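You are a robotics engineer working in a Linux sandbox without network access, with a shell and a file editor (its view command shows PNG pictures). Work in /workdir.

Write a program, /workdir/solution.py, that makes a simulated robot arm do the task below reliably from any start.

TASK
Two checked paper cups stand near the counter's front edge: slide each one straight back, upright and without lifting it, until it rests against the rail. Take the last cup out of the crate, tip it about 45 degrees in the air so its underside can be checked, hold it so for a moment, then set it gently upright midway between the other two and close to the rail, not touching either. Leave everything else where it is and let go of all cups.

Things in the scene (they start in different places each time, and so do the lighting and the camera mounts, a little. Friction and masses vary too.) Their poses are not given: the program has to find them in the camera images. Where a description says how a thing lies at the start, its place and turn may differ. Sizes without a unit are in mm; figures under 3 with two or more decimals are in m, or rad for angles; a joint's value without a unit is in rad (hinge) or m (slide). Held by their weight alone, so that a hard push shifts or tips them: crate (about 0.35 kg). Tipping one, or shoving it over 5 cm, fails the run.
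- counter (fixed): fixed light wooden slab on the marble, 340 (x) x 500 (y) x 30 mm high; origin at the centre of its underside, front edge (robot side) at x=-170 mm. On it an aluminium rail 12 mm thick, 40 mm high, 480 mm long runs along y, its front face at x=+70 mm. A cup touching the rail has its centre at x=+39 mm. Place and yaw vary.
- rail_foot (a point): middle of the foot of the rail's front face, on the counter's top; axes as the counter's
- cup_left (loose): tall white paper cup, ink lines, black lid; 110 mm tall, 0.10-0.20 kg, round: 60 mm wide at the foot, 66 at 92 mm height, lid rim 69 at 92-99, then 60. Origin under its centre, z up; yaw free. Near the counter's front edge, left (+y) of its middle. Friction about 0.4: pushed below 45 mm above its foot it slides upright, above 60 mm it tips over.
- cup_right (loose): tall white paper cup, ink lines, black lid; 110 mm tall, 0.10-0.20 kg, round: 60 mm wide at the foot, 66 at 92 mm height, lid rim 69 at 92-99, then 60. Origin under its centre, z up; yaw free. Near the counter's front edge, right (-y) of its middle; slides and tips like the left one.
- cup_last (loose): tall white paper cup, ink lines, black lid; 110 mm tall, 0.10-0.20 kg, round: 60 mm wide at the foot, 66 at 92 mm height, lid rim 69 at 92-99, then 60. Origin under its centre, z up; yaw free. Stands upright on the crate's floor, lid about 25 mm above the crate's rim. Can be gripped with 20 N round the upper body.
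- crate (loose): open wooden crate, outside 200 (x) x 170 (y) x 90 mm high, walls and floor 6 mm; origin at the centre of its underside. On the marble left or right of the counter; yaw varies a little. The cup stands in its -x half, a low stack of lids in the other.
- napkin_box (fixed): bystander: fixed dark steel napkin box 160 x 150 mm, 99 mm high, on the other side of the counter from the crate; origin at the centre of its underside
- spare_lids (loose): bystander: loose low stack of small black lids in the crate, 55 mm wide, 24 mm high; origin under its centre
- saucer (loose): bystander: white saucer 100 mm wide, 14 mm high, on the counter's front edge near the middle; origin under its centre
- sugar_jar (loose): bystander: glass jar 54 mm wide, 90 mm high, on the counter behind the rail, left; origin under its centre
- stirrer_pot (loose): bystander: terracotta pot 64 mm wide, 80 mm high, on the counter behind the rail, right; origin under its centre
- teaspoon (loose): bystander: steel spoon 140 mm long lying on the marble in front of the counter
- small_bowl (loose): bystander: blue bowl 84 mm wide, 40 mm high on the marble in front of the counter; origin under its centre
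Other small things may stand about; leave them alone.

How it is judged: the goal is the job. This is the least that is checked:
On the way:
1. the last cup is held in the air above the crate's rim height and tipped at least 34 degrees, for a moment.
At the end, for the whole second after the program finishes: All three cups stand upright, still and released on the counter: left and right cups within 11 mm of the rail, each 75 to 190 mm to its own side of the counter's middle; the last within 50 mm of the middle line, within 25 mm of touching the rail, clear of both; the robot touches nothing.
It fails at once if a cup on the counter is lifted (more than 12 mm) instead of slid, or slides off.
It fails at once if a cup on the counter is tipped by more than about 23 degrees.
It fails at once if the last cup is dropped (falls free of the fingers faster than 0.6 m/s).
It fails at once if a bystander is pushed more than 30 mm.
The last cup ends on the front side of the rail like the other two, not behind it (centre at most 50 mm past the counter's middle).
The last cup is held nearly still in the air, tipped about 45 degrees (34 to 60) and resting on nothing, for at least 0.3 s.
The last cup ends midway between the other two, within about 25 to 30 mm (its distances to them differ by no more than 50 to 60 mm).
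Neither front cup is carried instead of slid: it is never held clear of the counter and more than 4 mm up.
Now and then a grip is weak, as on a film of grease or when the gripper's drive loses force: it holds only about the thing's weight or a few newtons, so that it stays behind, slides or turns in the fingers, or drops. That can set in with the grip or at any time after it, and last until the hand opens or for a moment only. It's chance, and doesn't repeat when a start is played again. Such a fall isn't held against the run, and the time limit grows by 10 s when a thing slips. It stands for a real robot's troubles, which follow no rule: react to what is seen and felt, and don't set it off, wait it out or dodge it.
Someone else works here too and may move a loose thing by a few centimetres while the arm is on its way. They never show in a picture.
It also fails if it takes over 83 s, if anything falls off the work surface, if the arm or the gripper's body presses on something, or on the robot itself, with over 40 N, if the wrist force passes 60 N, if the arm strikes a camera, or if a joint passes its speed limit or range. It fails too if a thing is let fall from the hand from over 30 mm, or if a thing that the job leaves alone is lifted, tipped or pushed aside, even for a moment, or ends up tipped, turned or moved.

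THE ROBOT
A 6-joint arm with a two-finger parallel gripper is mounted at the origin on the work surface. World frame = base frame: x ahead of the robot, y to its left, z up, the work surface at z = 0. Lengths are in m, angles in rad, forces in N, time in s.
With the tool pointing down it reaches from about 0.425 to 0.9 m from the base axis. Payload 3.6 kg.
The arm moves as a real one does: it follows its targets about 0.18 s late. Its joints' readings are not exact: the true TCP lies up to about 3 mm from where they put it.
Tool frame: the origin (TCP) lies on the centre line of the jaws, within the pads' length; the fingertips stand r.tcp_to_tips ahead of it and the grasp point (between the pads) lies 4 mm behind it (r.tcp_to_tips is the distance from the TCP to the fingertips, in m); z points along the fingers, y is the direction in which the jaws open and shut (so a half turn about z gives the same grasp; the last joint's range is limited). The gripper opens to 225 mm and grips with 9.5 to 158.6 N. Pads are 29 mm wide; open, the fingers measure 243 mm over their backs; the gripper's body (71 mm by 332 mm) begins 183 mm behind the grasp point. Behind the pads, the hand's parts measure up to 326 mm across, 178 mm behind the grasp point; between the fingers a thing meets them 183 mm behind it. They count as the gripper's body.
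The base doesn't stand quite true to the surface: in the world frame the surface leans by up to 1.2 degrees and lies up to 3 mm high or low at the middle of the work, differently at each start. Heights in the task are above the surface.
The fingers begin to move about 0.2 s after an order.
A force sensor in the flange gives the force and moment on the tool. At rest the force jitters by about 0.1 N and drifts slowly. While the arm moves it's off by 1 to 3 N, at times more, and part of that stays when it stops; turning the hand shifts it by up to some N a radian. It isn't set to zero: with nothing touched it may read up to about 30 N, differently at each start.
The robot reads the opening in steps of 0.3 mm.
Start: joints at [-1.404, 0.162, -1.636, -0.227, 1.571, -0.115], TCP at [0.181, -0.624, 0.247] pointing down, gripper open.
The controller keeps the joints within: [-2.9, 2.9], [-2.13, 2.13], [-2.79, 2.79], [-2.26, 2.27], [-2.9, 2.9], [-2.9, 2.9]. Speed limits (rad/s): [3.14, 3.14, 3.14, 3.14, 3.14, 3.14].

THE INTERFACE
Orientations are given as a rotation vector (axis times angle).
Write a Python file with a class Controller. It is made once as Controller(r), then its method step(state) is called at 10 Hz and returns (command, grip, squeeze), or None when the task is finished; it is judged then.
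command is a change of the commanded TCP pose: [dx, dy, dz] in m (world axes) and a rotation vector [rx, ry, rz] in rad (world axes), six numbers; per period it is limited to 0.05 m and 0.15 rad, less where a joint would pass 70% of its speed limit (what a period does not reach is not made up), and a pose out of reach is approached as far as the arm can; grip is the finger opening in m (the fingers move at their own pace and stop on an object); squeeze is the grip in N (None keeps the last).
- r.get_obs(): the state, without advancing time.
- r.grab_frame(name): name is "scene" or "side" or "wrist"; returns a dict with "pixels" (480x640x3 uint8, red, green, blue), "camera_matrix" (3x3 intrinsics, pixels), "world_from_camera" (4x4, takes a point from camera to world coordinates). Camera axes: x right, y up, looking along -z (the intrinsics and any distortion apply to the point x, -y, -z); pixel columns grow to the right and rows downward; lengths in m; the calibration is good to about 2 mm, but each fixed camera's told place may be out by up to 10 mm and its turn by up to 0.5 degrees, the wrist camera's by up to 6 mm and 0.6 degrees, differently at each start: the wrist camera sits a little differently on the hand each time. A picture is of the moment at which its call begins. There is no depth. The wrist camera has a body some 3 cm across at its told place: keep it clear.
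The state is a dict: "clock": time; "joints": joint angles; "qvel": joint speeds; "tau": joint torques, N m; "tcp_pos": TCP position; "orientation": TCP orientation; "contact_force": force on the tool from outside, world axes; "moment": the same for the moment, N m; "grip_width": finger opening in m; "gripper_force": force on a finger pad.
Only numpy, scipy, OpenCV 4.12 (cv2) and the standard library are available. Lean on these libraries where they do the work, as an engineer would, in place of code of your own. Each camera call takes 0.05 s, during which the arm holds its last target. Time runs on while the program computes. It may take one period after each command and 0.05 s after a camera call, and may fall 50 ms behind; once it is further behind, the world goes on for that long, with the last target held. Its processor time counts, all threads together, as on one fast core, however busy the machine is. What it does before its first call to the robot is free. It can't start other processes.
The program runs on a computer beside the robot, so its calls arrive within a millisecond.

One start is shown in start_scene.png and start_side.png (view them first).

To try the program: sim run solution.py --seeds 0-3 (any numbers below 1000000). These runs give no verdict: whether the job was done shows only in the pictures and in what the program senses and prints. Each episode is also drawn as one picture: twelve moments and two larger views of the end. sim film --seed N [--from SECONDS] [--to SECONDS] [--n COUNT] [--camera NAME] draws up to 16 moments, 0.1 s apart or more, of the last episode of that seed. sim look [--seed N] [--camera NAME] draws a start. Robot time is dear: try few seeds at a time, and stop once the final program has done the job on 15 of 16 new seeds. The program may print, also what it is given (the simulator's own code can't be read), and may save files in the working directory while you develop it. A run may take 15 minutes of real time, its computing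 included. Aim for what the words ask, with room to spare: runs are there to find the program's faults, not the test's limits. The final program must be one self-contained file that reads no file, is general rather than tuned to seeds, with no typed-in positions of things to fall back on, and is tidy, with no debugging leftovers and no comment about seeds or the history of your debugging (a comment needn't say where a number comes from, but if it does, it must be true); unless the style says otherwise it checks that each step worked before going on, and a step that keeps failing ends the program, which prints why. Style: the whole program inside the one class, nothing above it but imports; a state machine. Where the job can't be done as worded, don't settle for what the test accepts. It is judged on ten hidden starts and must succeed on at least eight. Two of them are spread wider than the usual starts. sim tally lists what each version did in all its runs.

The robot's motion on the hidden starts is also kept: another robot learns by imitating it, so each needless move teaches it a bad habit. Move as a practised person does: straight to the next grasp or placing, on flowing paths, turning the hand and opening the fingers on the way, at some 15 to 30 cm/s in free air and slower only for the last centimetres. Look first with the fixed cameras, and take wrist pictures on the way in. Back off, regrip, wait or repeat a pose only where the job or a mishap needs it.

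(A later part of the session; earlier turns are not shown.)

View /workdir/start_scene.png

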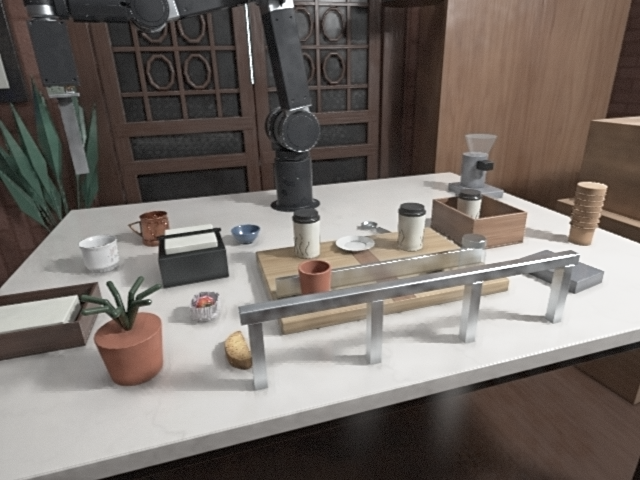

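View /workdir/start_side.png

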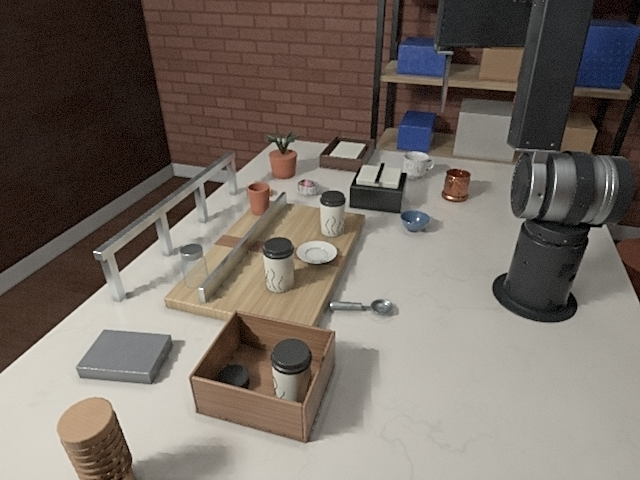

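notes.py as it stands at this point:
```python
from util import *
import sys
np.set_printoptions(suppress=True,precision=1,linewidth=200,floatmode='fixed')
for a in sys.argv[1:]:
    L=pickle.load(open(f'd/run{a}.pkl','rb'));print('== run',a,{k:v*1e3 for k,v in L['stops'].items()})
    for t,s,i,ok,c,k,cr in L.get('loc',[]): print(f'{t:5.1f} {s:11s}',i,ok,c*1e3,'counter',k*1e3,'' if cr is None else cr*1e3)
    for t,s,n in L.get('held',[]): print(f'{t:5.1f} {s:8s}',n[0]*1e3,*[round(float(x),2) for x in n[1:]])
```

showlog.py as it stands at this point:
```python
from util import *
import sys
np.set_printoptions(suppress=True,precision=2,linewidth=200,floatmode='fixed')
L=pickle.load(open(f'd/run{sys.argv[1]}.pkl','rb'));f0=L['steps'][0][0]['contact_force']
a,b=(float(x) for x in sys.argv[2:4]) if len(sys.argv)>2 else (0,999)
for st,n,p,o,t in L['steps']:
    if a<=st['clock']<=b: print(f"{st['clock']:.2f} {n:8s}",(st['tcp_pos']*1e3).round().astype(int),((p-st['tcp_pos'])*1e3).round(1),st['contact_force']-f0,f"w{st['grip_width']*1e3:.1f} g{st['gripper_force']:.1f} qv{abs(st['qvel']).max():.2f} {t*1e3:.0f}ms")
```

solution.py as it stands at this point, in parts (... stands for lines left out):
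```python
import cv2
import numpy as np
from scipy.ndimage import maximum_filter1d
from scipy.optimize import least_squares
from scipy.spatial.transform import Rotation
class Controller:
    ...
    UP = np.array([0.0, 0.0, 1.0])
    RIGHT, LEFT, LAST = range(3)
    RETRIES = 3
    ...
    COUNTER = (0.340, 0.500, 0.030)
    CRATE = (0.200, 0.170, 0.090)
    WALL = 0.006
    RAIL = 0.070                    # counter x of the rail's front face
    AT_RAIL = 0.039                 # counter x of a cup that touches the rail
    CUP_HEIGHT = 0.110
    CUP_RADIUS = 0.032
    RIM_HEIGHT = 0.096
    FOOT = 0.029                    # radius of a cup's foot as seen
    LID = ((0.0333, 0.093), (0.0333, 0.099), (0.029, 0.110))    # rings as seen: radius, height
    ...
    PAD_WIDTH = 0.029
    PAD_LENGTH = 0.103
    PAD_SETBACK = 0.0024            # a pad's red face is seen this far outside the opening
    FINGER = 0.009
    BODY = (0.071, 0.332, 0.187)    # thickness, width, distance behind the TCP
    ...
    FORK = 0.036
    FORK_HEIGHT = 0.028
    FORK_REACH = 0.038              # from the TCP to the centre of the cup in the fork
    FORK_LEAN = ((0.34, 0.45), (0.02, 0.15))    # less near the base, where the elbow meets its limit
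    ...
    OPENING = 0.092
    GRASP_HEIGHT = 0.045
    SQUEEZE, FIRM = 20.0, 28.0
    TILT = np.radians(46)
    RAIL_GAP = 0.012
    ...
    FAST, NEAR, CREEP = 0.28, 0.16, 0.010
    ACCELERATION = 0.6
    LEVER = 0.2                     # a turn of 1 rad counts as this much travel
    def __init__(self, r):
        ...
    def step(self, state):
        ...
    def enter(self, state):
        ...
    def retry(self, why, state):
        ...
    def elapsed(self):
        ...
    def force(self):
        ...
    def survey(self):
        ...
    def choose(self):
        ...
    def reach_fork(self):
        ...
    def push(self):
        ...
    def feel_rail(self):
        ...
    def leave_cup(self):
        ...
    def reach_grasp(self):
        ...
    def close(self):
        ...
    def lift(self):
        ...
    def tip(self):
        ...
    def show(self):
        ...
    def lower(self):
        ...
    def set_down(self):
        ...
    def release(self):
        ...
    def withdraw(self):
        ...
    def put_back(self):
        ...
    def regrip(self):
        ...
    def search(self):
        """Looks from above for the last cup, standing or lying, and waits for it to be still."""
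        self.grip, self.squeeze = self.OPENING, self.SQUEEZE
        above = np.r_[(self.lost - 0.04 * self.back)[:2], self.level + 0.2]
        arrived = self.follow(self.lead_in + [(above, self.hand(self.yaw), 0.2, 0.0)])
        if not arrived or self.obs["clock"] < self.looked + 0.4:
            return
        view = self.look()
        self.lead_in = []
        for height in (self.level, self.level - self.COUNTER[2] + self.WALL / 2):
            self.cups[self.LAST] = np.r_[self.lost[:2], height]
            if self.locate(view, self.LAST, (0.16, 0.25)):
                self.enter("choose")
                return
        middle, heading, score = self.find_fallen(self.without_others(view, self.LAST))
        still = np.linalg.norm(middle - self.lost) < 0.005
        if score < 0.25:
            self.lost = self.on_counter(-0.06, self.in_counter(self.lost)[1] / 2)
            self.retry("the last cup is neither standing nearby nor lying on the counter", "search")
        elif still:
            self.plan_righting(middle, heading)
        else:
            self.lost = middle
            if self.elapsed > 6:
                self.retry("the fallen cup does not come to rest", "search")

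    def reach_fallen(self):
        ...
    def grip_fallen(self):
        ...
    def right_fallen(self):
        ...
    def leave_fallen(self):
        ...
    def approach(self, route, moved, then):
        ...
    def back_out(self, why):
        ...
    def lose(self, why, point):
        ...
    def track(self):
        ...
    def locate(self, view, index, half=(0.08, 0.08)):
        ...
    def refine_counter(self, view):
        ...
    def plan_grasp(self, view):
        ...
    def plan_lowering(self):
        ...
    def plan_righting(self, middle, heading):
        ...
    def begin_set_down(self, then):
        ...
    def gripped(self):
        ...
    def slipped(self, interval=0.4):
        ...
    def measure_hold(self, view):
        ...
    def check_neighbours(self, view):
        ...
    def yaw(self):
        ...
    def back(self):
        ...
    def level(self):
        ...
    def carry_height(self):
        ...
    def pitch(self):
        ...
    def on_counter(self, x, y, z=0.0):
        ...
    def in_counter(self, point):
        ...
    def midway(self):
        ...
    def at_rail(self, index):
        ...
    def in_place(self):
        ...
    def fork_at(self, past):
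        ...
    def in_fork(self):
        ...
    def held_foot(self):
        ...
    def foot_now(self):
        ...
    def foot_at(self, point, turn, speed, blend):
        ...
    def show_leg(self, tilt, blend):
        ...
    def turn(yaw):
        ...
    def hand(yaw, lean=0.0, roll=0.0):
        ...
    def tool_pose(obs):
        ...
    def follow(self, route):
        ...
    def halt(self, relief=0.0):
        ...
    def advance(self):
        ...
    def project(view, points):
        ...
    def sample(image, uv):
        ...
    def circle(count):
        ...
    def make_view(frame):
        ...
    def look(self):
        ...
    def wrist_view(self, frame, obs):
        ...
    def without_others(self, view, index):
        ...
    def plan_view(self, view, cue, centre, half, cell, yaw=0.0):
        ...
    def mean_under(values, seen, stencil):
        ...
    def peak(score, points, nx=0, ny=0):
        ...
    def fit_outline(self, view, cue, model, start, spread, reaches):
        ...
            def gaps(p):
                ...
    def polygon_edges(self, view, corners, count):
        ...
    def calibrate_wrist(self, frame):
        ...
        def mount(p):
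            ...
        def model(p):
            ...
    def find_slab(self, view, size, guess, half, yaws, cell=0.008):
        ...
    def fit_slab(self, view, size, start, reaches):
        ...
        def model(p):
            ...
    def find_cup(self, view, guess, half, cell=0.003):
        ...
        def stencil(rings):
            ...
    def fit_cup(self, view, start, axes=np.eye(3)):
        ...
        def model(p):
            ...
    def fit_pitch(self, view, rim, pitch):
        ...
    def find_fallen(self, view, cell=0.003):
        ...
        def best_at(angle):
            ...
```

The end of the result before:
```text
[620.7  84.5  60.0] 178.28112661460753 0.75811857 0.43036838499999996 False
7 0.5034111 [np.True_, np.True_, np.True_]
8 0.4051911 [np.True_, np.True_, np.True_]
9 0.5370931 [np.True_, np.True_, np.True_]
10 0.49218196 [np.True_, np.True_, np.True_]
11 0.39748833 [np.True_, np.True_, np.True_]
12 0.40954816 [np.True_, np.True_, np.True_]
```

```bash
cd /workdir; sed -i 's/if score < 0.25:\n            self.lost/X/; ' solution.py; python3 - <<'E'
s=open('solution.py').read()
s=s.replace("        if score < 0.25:\n            self.lost","        if score < 0.45:\n            self.lost")
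open('solution.py','w').write(s)
E
cat > fault.txt <<'E'

_Logged = Controller
class Controller(_Logged):
    _on = None
    def step(s, st):
        out = super().step(st)
        if out is None: return out
        state, delay, width, dur = FAULT
        if s._on is None and s.state == state and s.elapsed >= delay: s._on = st['clock']; print('fault at', st['clock'])
        if s._on is not None and s._on >= 0:
            if s.grip > .08 or st['clock'] > s._on + dur: s._on = -1
            else: return out[0], width, out[2]
        return out
E
f(){ (cat solution.py wrap.txt fault.txt; echo "FAULT=$2") > dev$1.py; sim run dev$1.py --seeds $1 | grep -v '^1 run'; }
f 12 "('lift',0,.0685,9)"; f 13 "('show',.3,.069,9)"; f 14 "('tip',.9,.0675,.15)"
```

```text
seed 12: ran (25.18 s, 0.08 s of it while the program computed)
  peaks (forces smoothed over 0.04 s; joint_speed as a share of its limit): {'wrist_N': 15.26, 'joint_speed': 0.31}
  printed:
    fault at 14.0333
    14.5 s: the cup slides in the fingers
    23.8 s: all three cups stand at the rail
    log 13
seed 12 drawn, picture: /workdir/pics/film_38_12.png
seed 13: ran (31.45 s, 0.05 s of it while the program computed)
  peaks (forces smoothed over 0.04 s; joint_speed as a share of its limit): {'wrist_N': 17.22, 'joint_speed': 0.32}
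  printed:
    fault at 17.8
    23.7 s: a cup stands off its place
    30.1 s: all three cups stand at the rail
    log 14
seed 13 drawn, picture: /workdir/pics/film_39_13.png
seed 14: ran (22.47 s, 0.07 s of it while the program computed)
  peaks (forces smoothed over 0.04 s; joint_speed as a share of its limit): {'wrist_N': 10.99, 'joint_speed': 0.34}
  printed:
    fault at 14.675
    21.1 s: all three cups stand at the rail
    log 15
seed 14 drawn, picture: /workdir/pics/film_40_14.png
```

```bash
cd /workdir; python3 notes.py 13 14 15 | grep -v reach_fork; python3 showlog.py 13 13.8 16.5;  python3 showlog.py 14 17.6 24; sim film --seed 13 --from 17.5 --to 31 --n 16 --camera side
```

```text
== run 13 {0: array([671.0, -65.6,  32.6]), 1: array([662.3, 189.0,  30.6])}
  6.2 leave_cup   0 True [669.8 -64.4  33.7] counter [625.4  65.5  26.2  44.2] 
 10.9 leave_cup   1 True [661.2 189.8  31.4] counter [628.4  63.3  25.6  43.3] 
 11.6 reach_grasp 2 True [469.4 430.4   4.5] counter [628.4  63.3  25.6  43.3] 
 12.1 reach_grasp 2 True [469.7 432.7   2.4] counter [628.4  63.3  25.6  43.3] 
 12.5 reach_grasp 2 True [470.2 433.4   4.5] counter [628.4  63.3  25.6  43.3] [480.5 437.5  85.7 103.9]
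 13.0 reach_grasp 2 True [470.4 433.4   4.0] counter [628.4  63.3  25.6  43.3] [481.4 439.5  80.7  89.4]
 15.0 regrip      2 True [462.2 433.2   3.9] counter [628.4  63.3  25.6  43.3] [481.9 439.5  80.6  90.1]
 20.9 lower       0 True [671.4 -63.3  33.5] counter [628.4  63.3  25.6  43.3] [481.9 439.5  80.6  90.1]
 20.9 lower       1 True [660.2 188.9  30.2] counter [628.4  63.3  25.6  43.3] [481.9 439.5  80.6  90.1]
 21.4 lower       0 True [671.4 -63.8  32.8] counter [628.4  63.3  25.6  43.3] [481.9 439.5  80.6  90.1]
 21.4 lower       1 True [660.5 188.4  30.6] counter [628.4  63.3  25.6  43.3] [481.9 439.5  80.6  90.1]
 23.8 withdraw    0 True [671.2 -63.8  33.3] counter [628.4  63.3  25.6  43.3] [481.9 439.5  80.6  90.1]
 23.8 withdraw    1 True [660.5 188.7  31.0] counter [628.4  63.3  25.6  43.3] [481.9 439.5  80.6  90.1]
 23.8 withdraw    2 True [657.6  60.5  34.6] counter [628.4  63.3  25.6  43.3] [481.9 439.5  80.6  90.1]
 14.0 lift     [ 0.1 -0.1 47.0] 0.71 0.75
 14.3 lift     [ 0.2  0.2 46.4] 0.11 0.75
 14.5 release  [-5.2 -0.0 77.3] 31.0 1.5
 15.9 lift     [ 0.2 -0.1 46.0] -0.01 0.75
 16.2 lift     [ 0.1  0.1 46.2] 0.19 0.75
 16.4 lift     [ 0.1 -0.0 46.4] 0.4 0.75
 16.7 lift     [-1.7 -0.0 52.9] 6.95 3.0
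 17.1 tip      [-1.6  0.1 52.8] 6.81 3.0
 17.6 tip      [-1.7  0.0 52.7] 6.75 3.0
 18.0 tip      [-1.9 -0.2 53.4] 7.48 3.0
 18.5 tip      [-2.2  0.1 54.4] 8.47 3.0
 18.7 show     [-2.3  0.1 54.6] 8.59 3.0
 19.0 show     [-2.3  0.1 54.7] 8.7 3.0
 19.2 show     [-2.3  0.1 54.7] 8.73 3.0
 19.5 show     [-2.3  0.1 54.7] 8.74 3.0
 19.7 lower    [-2.3  0.1 54.6] 8.64 3.0
 20.0 lower    [-2.2  0.1 54.5] 8.57 3.0
 20.2 lower    [-2.1  0.2 54.2] 8.19 3.0
 20.5 lower    [-2.0  0.1 53.9] 7.95 3.0
 20.9 lower    [-1.8  0.1 53.6] 7.59 3.0
 21.4 lower    [-1.8 -0.1 53.4] 7.4 3.0
== run 14 {0: array([608.5, -96.1,  31.7]), 1: array([616.8, 163.4,  32.7])}
  5.9 leave_cup   0 True [609.6 -95.9  29.0] counter [571.5  23.3  28.1 -17.9] 
 10.7 leave_cup   1 True [617.2 163.2  30.6] counter [573.8  21.5  23.1 -17.1] 
 12.4 reach_grasp 2 True [ 423.2 -352.4    7.9] counter [573.8  21.5  23.1 -17.1] 
 12.8 reach_grasp 2 True [ 422.0 -353.8    7.3] counter [573.8  21.5  23.1 -17.1] [ 441.2 -361.8   92.0  -84.9]
 13.3 reach_grasp 2 True [ 421.1 -355.1    5.9] counter [573.8  21.5  23.1 -17.1] [ 440.9 -367.9   85.3  -94.9]
 13.8 reach_grasp 2 True [ 421.3 -354.8    8.1] counter [573.8  21.5  23.1 -17.1] [ 439.9 -368.2   82.4  -93.6]
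 19.6 lower       0 True [611.2 -95.2  27.8] counter [573.8  21.5  23.1 -17.1] [ 439.6 -368.1   83.1  -92.7]
 19.6 lower       1 True [616.6 162.1  30.8] counter [573.8  21.5  23.1 -17.1] [ 439.6 -368.1   83.1  -92.7]
 19.9 lower       0 True [611.5 -95.1  28.2] counter [573.8  21.5  23.1 -17.1] [ 439.6 -368.1   83.1  -92.7]
 19.9 lower       1 True [616.8 162.2  30.3] counter [573.8  21.5  23.1 -17.1] [ 439.6 -368.1   83.1  -92.7]
 20.1 lower       0 True [611.7 -95.2  28.5] counter [573.8  21.5  23.1 -17.1] [ 439.6 -368.1   83.1  -92.7]
 20.1 lower       1 True [616.8 162.2  30.0] counter [573.8  21.5  23.1 -17.1] [ 439.6 -368.1   83.1  -92.7]
 20.4 lower       0 True [611.4 -95.6  27.7] counter [573.8  21.5  23.1 -17.1] [ 439.6 -368.1   83.1  -92.7]
 20.4 lower       1 True [616.7 162.3  29.2] counter [573.8  21.5  23.1 -17.1] [ 439.6 -368.1   83.1  -92.7]
 20.6 lower       0 True [611.6 -95.7  27.7] counter [573.8  21.5  23.1 -17.1] [ 439.6 -368.1   83.1  -92.7]
 20.6 lower       1 True [616.8 162.1  29.1] counter [573.8  21.5  23.1 -17.1] [ 439.6 -368.1   83.1  -92.7]
 23.7 withdraw    0 True [611.6 -95.6  27.8] counter [573.8  21.5  23.1 -17.1] [ 439.6 -368.1   83.1  -92.7]
 23.7 withdraw    1 True [616.6 162.4  28.9] counter [573.8  21.5  23.1 -17.1] [ 439.6 -368.1   83.1  -92.7]
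 23.7 withdraw    2 True [544.4  -0.9  29.8] counter [573.8  21.5  23.1 -17.1] [ 439.6 -368.1   83.1  -92.7]
 24.1 reach_grasp 2 True [544.3  -0.7  30.8] counter [573.8  21.5  23.1 -17.1] [ 439.6 -368.1   83.1  -92.7]
 24.6 reach_grasp 2 True [543.8  -0.7  30.8] counter [573.8  21.5  23.1 -17.1] [ 439.6 -368.1   83.1  -92.7]
 25.1 reach_grasp 2 True [543.8  -0.8  30.4] counter [573.8  21.5  23.1 -17.1] [ 439.6 -368.1   83.1  -92.7]
 26.8 lower       0 True [611.0 -95.0  29.0] counter [573.8  21.5  23.1 -17.1] [ 439.6 -368.1   83.1  -92.7]
 26.8 lower       1 True [616.2 162.1  30.3] counter [573.8  21.5  23.1 -17.1] [ 439.6 -368.1   83.1  -92.7]
 27.2 lower       0 True [611.3 -95.2  28.3] counter [573.8  21.5  23.1 -17.1] [ 439.6 -368.1   83.1  -92.7]
 27.2 lower       1 True [616.5 162.2  29.6] counter [573.8  21.5  23.1 -17.1] [ 439.6 -368.1   83.1  -92.7]
 27.6 lower       0 True [611.3 -95.4  27.5] counter [573.8  21.5  23.1 -17.1] [ 439.6 -368.1   83.1  -92.7]
 27.6 lower       1 True [616.7 161.7  29.7] counter [573.8  21.5  23.1 -17.1] [ 439.6 -368.1   83.1  -92.7]
 30.1 withdraw    0 True [611.6 -95.6  27.8] counter [573.8  21.5  23.1 -17.1] [ 439.6 -368.1   83.1  -92.7]
 30.1 withdraw    1 True [616.8 162.3  29.4] counter [573.8  21.5  23.1 -17.1] [ 439.6 -368.1   83.1  -92.7]
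 30.1 withdraw    2 True [602.4  33.5  30.6] counter [573.8  21.5  23.1 -17.1] [ 439.6 -368.1   83.1  -92.7]
 14.8 lift     [-0.4 -0.7 47.0] 0.75 -3.0
 15.1 lift     [-0.4 -0.6 47.3] 1.09 -3.75
 15.3 lift     [-0.6 -0.4 48.1] 1.87 -0.75
 15.6 tip      [-0.7 -0.3 48.6] 2.36 -0.75
 16.0 tip      [-0.7 -0.3 49.0] 2.75 -0.75
 16.4 tip      [-0.8 -0.4 49.0] 2.73 0.0
 16.9 tip      [-0.9 -0.5 49.0] 2.74 0.0
 17.4 tip      [-0.9 -0.5 49.0] 2.8 0.0
 17.8 show     [-1.0 -0.5 49.3] 3.04 -0.75
 18.1 show     [-1.5  0.2 52.2] 5.98 0.75
 18.4 show     [-1.7  0.4 52.6] 6.42 0.0
 18.6 lower    [-1.5  0.4 52.4] 6.15 0.75
 18.9 lower    [-1.0  0.4 51.8] 5.54 0.0
 19.1 lower    [-5.4  0.8 62.7] 16.53 20.25
 19.4 lower    [ -8.9  -0.5 106.9] 60.7 0.0
 19.6 lower    [ -8.9  -0.5 106.9] 60.7 0.0
 19.9 lower    [ -8.9  -0.5 106.9] 60.7 0.0
 20.1 lower    [ -8.9  -0.5 106.9] 60.7 0.0
 20.4 lower    [ -8.9  -0.5 106.9] 60.7 0.0
 20.6 lower    [ -8.9  -0.5 106.9] 60.7 0.0
 25.8 lift     [-0.3 -0.4 47.2] 1.0 0.0
 26.1 lift     [-0.3 -0.3 47.3] 1.11 0.0
 26.3 lift     [-0.2 -0.3 47.1] 0.93 -0.75
 26.8 lower    [-0.1 -0.3 47.0] 0.86 -0.75
 27.2 lower    [-0.2 -0.4 47.2] 1.02 -1.5
 27.6 lower    [-0.2 -0.4 47.1] 0.91 -0.75
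== run 15 {0: array([ 604.4, -214.9,   32.8]), 1: array([594.6,  21.7,  31.1])}
  5.4 leave_cup   0 True [ 604.4 -213.6   32.5] counter [ 559.4 -105.7   27.9   49.8] 
  9.8 leave_cup   1 True [593.8  22.8  31.2] counter [ 562.4 -106.7   26.0   50.2] 
 10.6 reach_grasp 2 True [399.3 282.0   4.8] counter [ 562.4 -106.7   26.0   50.2] 
 11.1 reach_grasp 2 True [400.2 283.6   5.6] counter [ 562.4 -106.7   26.0   50.2] [414.6 281.7  84.6  52.6]
 11.5 reach_grasp 2 True [400.0 284.2   3.8] counter [ 562.4 -106.7   26.0   50.2] [414.1 282.9  85.7  56.2]
 12.0 reach_grasp 2 True [400.7 284.8   4.9] counter [ 562.4 -106.7   26.0   50.2] [415.6 283.4  81.9  52.5]
 18.0 lower       0 True [ 606.1 -212.5   33.0] counter [ 562.4 -106.7   26.0   50.2] [416.0 283.3  81.5  52.7]
 18.0 lower       1 True [593.3  21.7  31.0] counter [ 562.4 -106.7   26.0   50.2] [416.0 283.3  81.5  52.7]
 18.2 lower       0 True [ 606.1 -212.7   31.7] counter [ 562.4 -106.7   26.0   50.2] [416.0 283.3  81.5  52.7]
 18.2 lower       1 True [593.0  22.0  30.2] counter [ 562.4 -106.7   26.0   50.2] [416.0 283.3  81.5  52.7]
 18.5 lower       0 True [ 606.1 -213.0   31.2] counter [ 562.4 -106.7   26.0   50.2] [416.0 283.3  81.5  52.7]
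 18.5 lower       1 True [593.2  21.8  30.3] counter [ 562.4 -106.7   26.0   50.2] [416.0 283.3  81.5  52.7]
 18.7 lower       0 True [ 606.1 -213.3   30.7] counter [ 562.4 -106.7   26.0   50.2] [416.0 283.3  81.5  52.7]
 18.7 lower       1 True [593.5  21.4  30.5] counter [ 562.4 -106.7   26.0   50.2] [416.0 283.3  81.5  52.7]
 19.0 lower       0 True [ 606.2 -213.6   30.5] counter [ 562.4 -106.7   26.0   50.2] [416.0 283.3  81.5  52.7]
 19.0 lower       1 True [593.7  21.1  30.6] counter [ 562.4 -106.7   26.0   50.2] [416.0 283.3  81.5  52.7]
 21.1 withdraw    0 True [ 606.2 -213.3   30.9] counter [ 562.4 -106.7   26.0   50.2] [416.0 283.3  81.5  52.7]
 21.1 withdraw    1 True [593.5  21.8  30.8] counter [ 562.4 -106.7   26.0   50.2] [416.0 283.3  81.5  52.7]
 21.1 withdraw    2 True [588.7 -99.4  32.2] counter [ 562.4 -106.7   26.0   50.2] [416.0 283.3  81.5  52.7]
 13.0 lift     [-0.6 -0.2 48.0] 1.77 0.75
 13.3 lift     [-0.6 -0.4 48.0] 1.72 0.0
 13.5 lift     [-0.7 -0.3 48.2] 1.94 0.75
 13.8 tip      [-0.7 -0.3 48.3] 2.03 0.75
 14.2 tip      [-0.7 -0.3 48.4] 2.2 0.75
 14.7 tip      [-0.9 -0.3 48.8] 2.53 0.75
 15.0 tip      [-1.7 -0.3 51.9] 5.61 3.0
 15.5 tip      [-4.3 -0.1 59.9] 13.62 6.75
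 15.7 tip      [ 7.1 -0.0 59.2] 13.63 6.75
 16.0 tip      [ 8.5 -0.3 56.1] 10.55 6.0
 16.2 show     [ 7.1 -0.3 56.6] 10.92 6.0
 16.5 show     [ 6.8 -0.3 57.2] 11.52 -0.75
 16.7 show     [ 6.9 -0.2 57.1] 11.4 6.0
 17.0 show     [-3.2 -0.3 57.7] 11.45 -0.75
 17.2 lower    [-4.3 -0.0 60.1] 13.84 -0.75
 17.5 lower    [-4.2 -0.0 59.8] 13.59 6.75
 17.7 lower    [ 7.3 -0.1 58.6] 13.02 6.75
 18.0 lower    [ 8.7 -0.5 55.8] 10.17 6.0
 18.2 lower    [ 7.4 -0.5 56.0] 10.31 6.0
 18.5 lower    [ 7.1 -0.5 56.6] 10.89 6.0
 18.7 lower    [ 7.2 -0.4 56.6] 10.85 6.75
 19.0 lower    [ 7.1 -0.5 56.5] 10.82 6.0
13.83 close    [471 434  51] [-0.60 -0.10 -1.80] [ 1.12 -0.90  0.93] w83.7 g0.0 qv0.03 0ms
13.93 close    [471 433  50] [-0.40  0.00 -1.20] [ 1.24 -0.64  1.35] w70.9 g0.0 qv0.01 0ms
14.03 lift     [471 433  50] [-0.40 -0.10 12.30] [ 0.67 -1.79  3.61] w67.0 g19.9 qv0.01 41ms
14.18 lift     [471 433  50] [-0.40 -0.10 27.30] [ 0.49 -1.79  4.75] w67.0 g19.9 qv0.00 0ms
14.28 lift     [467 431  51] [ 3.10  2.60 56.30] [ 0.43 -2.78 -5.00] w67.0 g20.0 qv0.36 44ms
14.43 lift     [467 431  67] [ 3.40  2.90 60.20] [ 2.18 -1.38 -3.62] w68.4 g0.1 qv0.43 0ms
14.53 release  [467 431  86] [0.00 0.00 0.00] [ 2.04 -0.19 -2.49] w68.4 g1.3 qv0.62 50ms
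14.68 release  [469 432 111] [ -1.70  -1.30 -25.80] [ 1.36 -0.25  6.53] w68.4 g1.2 qv0.07 0ms
14.78 release  [470 433 109] [ -2.40  -1.80 -23.80] [ 1.16 -1.05  3.60] w68.4 g1.2 qv0.38 0ms
14.88 release  [469 432  99] [ -1.90  -1.40 -13.50] [ 1.09 -0.09 -0.27] w77.0 g0.0 qv0.28 0ms
14.98 regrip   [468 431  92] [ -2.50   0.30 -19.70] [ 0.33 -1.34 -1.13] w88.6 g0.0 qv0.14 43ms
15.13 regrip   [468 431  87] [ -3.70   1.10 -25.20] [ 1.21 -0.91  2.54] w92.0 g0.0 qv0.16 0ms
15.23 regrip   [467 432  80] [ -4.00   1.30 -25.60] [ 1.50 -1.02  0.86] w92.0 g0.0 qv0.27 0ms
15.33 regrip   [465 432  70] [ -2.80   1.40 -19.60] [ 1.29 -1.22  0.28] w92.0 g0.0 qv0.28 0ms
15.43 close    [464 432  61] [ -1.50   1.10 -11.70] [ 1.38 -0.22 -1.18] w92.0 g0.0 qv0.23 0ms
15.53 close    [463 432  55] [-0.50  0.80 -5.50] [ 1.11 -1.25 -0.41] w92.0 g0.0 qv0.14 0ms
15.63 close    [462 433  51] [-0.10  0.50 -2.20] [ 1.09 -1.11  0.15] w92.0 g0.0 qv0.07 0ms
15.73 close    [462 433  50] [-0.10  0.30 -1.20] [ 0.91 -0.94  0.65] w83.7 g0.0 qv0.02 0ms
15.83 close    [462 433  50] [-0.10  0.20 -0.90] [ 0.69 -1.04  0.79] w70.9 g0.0 qv0.01 0ms
15.93 lift     [462 433  50] [-0.20  0.10 12.70] [ 0.57 -1.47  1.91] w66.8 g20.0 qv0.00 53ms
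16.08 lift     [462 433  50] [-0.20  0.20 27.70] [ 0.30 -1.29  2.59] w66.8 g20.0 qv0.00 0ms
16.18 lift     [459 430  51] [ 3.30  2.80 56.40] [ 0.29 -1.75 -5.84] w66.8 g20.0 qv0.35 46ms
16.33 lift     [459 430  67] [ 3.40  2.90 60.30] [ 1.90 -1.19 -2.96] w66.8 g20.0 qv0.44 1ms
16.43 lift     [459 431  85] [ 3.20  2.70 66.60] [ 1.89 -2.20 -2.79] w66.8 g20.0 qv0.62 47ms
17.60 show     [502 -56 170] [ 1.20  3.20 -1.30] [ 2.18  1.51 -1.42] w66.8 g20.0 qv0.11 0ms
17.70 show     [503 -54 170] [ 0.60  1.60 -1.00] [ 2.20  1.19 -1.41] w66.8 g20.0 qv0.04 0ms
17.80 show     [503 -53 170] [ 0.30  1.00 -0.70] [ 2.13  0.28 -1.19] w66.8 g20.0 qv0.02 57ms
17.95 show     [503 -53 170] [ 0.10  0.70 -0.50] [ 1.59  0.70 -0.93] w66.8 g20.0 qv0.01 1ms
18.05 show     [503 -53 170] [ 0.00  0.50 -0.50] [ 1.73  0.49 -0.70] w66.8 g20.0 qv0.01 1ms
18.15 show     [504 -53 170] [0.50 3.00 1.00] [ 1.76  0.27 -1.55] w68.7 g1.0 qv0.00 39ms
18.30 show     [504 -53 170] [0.60 2.90 0.90] [ 1.79  0.22 -1.23] w69.0 g0.9 qv0.04 0ms
18.40 show     [504 -51 171] [0.30 2.20 0.20] [ 1.64  1.61 -0.94] w69.0 g0.9 qv0.05 31ms
18.55 lower    [504 -50 172] [ 2.10  3.90 -1.60] [ 2.07  0.76 -1.25] w69.0 g0.9 qv0.02 1ms
18.65 lower    [505 -50 172] [ 9.70 13.50 -5.80] [ 2.15  0.70 -0.87] w69.0 g0.9 qv0.01 28ms
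18.80 lower    [504 -46 169] [17.30 18.60 -6.00] [ 0.25  1.13 -0.25] w69.0 g0.9 qv0.30 0ms
18.90 lower    [509 -40 164] [24.40 26.90 -7.70] [ 1.34  0.35 -0.52] w69.0 g0.9 qv0.57 37ms
19.05 lower    [517 -30 159] [23.90 26.00 -6.50] [1.57 0.24 0.07] w69.0 g0.7 qv0.67 0ms
19.15 lower    [523 -21 154] [30.50 30.80 -2.90] [ 1.18  1.31 -1.45] w69.0 g0.9 qv0.90 35ms
19.30 lower    [534  -8 149] [26.60 25.30  1.20] [ 1.03 -0.29  3.70] w69.0 g0.5 qv0.79 1ms
19.40 lower    [542   3 146] [27.70 24.00 14.40] [ 2.52 -0.47  0.40] w69.0 g0.0 qv0.93 57ms
19.55 lower    [555  14 148] [19.20 15.90 22.80] [-2.69 -2.25  5.76] w69.0 g3.8 qv0.64 0ms
19.65 lower    [564  22 153] [12.80 10.20 28.90] [ 2.04 -4.04  1.48] w69.0 g0.0 qv0.64 59ms
19.80 lower    [572  29 164] [ 9.50  4.30 20.80] [ 2.28 -4.13  0.07] w69.0 g0.0 qv0.30 0ms
19.90 lower    [575  31 172] [17.00  1.90  3.20] [ 1.66 -3.55  0.29] w69.0 g0.0 qv0.26 65ms
20.05 lower    [581  33 182] [ 18.40   0.40 -13.20] [ 0.69 -2.51 -0.28] w69.0 g0.0 qv0.11 0ms
20.15 lower    [586  33 181] [ 20.50   0.10 -19.30] [-1.80 -3.93  2.53] w69.0 g0.0 qv0.20 59ms
20.30 lower    [595  33 172] [ 12.00   0.20 -16.50] [ 0.59 -3.14  0.55] w69.0 g0.0 qv0.19 0ms
20.40 lower    [601  33 167] [  7.30   0.20 -19.80] [ 2.81 -4.57  0.99] w69.0 g0.0 qv0.18 86ms
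20.55 lower    [608  33 160] [  1.40   0.50 -18.10] [ 2.13 -3.55 -0.33] w69.0 g0.0 qv0.16 0ms
20.65 lower    [612  33 157] [ -2.30   0.60 -15.80] [ 3.30 -3.55  1.39] w69.0 g0.0 qv0.19 64ms
20.80 set_down [611  33 147] [-1.40  0.50 -7.30] [ 1.67 -3.12 -0.77] w69.0 g0.0 qv0.09 0ms
20.90 set_down [610  33 144] [-1.00  0.40 -5.10] [ 1.90 -2.83  0.33] w69.0 g0.0 qv0.06 0ms
21.00 set_down [610  33 142] [-0.70  0.30 -4.10] [ 2.21 -3.49  0.21] w69.0 g0.0 qv0.04 0ms
21.10 set_down [610  33 140] [-0.50  0.40 -3.70] [ 2.19 -3.35  0.52] w69.0 g0.0 qv0.03 0ms
21.20 set_down [610  33 139] [-0.30  0.30 -3.50] [ 2.26 -3.21  0.49] w69.0 g0.0 qv0.03 0ms
21.30 set_down [610  33 138] [-0.20  0.30 -3.40] [ 2.24 -2.78  0.65] w69.0 g0.0 qv0.03 1ms
21.40 set_down [610  33 137] [-0.10  0.30 -3.30] [ 1.88 -3.47  0.96] w69.0 g0.0 qv0.03 0ms
21.50 set_down [610  33 136] [-0.10  0.30 -3.20] [ 2.10 -3.53  0.72] w69.0 g0.0 qv0.03 0ms
21.60 set_down [610  33 135] [-0.10  0.30 -3.20] [ 2.05 -3.34  0.42] w69.0 g0.0 qv0.03 0ms
21.70 set_down [610  33 134] [-0.10  0.30 -3.20] [ 2.13 -3.35  0.67] w69.0 g0.0 qv0.03 0ms
21.80 set_down [610  33 133] [-0.10  0.30 -3.20] [ 1.94 -3.20  0.85] w69.0 g0.0 qv0.03 0ms
21.90 set_down [610  33 132] [-0.10  0.30 -3.20] [ 2.08 -3.31  0.70] w69.0 g0.0 qv0.03 0ms
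22.00 set_down [610  33 131] [-0.10  0.30 -3.20] [ 2.34 -3.22  1.04] w69.0 g0.0 qv0.03 0ms
22.10 set_down [610  33 130] [-0.00  0.30 -3.20] [ 2.49 -3.40  0.87] w69.0 g0.0 qv0.03 0ms
22.20 set_down [610  33 129] [-0.00  0.30 -3.20] [ 2.61 -3.64  0.67] w69.0 g0.0 qv0.03 0ms
22.30 set_down [610  33 128] [-0.00  0.30 -3.10] [ 2.20 -3.46  0.96] w69.0 g0.0 qv0.03 0ms
22.40 set_down [610  33 127] [-0.00  0.30 -3.20] [ 2.29 -3.36  1.02] w69.0 g0.0 qv0.03 0ms
22.50 set_down [609  33 126] [-0.00  0.30 -3.20] [ 2.07 -3.10  0.81] w69.0 g0.0 qv0.03 1ms
22.60 release  [610  33 125] [0.00 0.00 1.00] [ 1.93 -3.28  0.65] w69.0 g0.0 qv0.03 0ms
22.70 release  [609  33 124] [0.10 0.00 1.70] [ 1.99 -3.22 -0.53] w69.0 g0.0 qv0.00 0ms
22.80 release  [609  33 124] [0.10 0.00 1.80] [ 1.88 -3.09 -0.20] w69.0 g0.0 qv0.00 1ms
22.90 release  [609  33 124] [0.00 0.00 1.70] [ 2.09 -3.43  0.04] w77.3 g0.0 qv0.00 0ms
23.00 withdraw [609  33 124] [-0.20  0.30  8.00] [ 2.32 -2.88  0.21] w88.9 g0.0 qv0.03 0ms
23.10 withdraw [608  33 123] [-0.40  0.50 20.80] [ 3.75 -2.70  0.79] w91.7 g0.0 qv0.07 0ms
23.20 withdraw [606  33 125] [-0.90  0.60 36.50] [ 2.04 -3.21 -2.85] w92.0 g0.0 qv0.19 0ms
23.30 withdraw [606  33 135] [-2.80  0.90 40.40] [ 1.50 -3.40 -2.54] w92.0 g0.0 qv0.34 0ms
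23.40 withdraw [605  33 149] [-3.40  0.90 36.20] [ 2.51 -3.13 -2.15] w92.0 g0.0 qv0.43 0ms
23.50 withdraw [604  33 164] [-2.80  1.00 28.00] [ 2.48 -4.06  0.43] w92.0 g0.0 qv0.40 0ms
23.60 withdraw [602  33 176] [-1.80  0.90 18.70] [ 1.00 -3.54  0.88] w92.0 g0.0 qv0.31 0ms
23.70 reach_grasp [601  33 185] [-12.60  -6.30  12.70] [ 2.64 -3.45  0.46] w92.0 g0.0 qv0.21 77ms
23.85 reach_grasp [600  33 193] [-24.00 -14.20   6.00] [ 1.30 -2.45 -3.12] w92.0 g0.0 qv0.11 0ms
23.95 reach_grasp [597  29 200] [-34.00 -18.40  -1.10] [ 3.87 -2.61  2.55] w92.0 g0.0 qv0.24 0ms
picture: /workdir/pics/part_1_13.png
```

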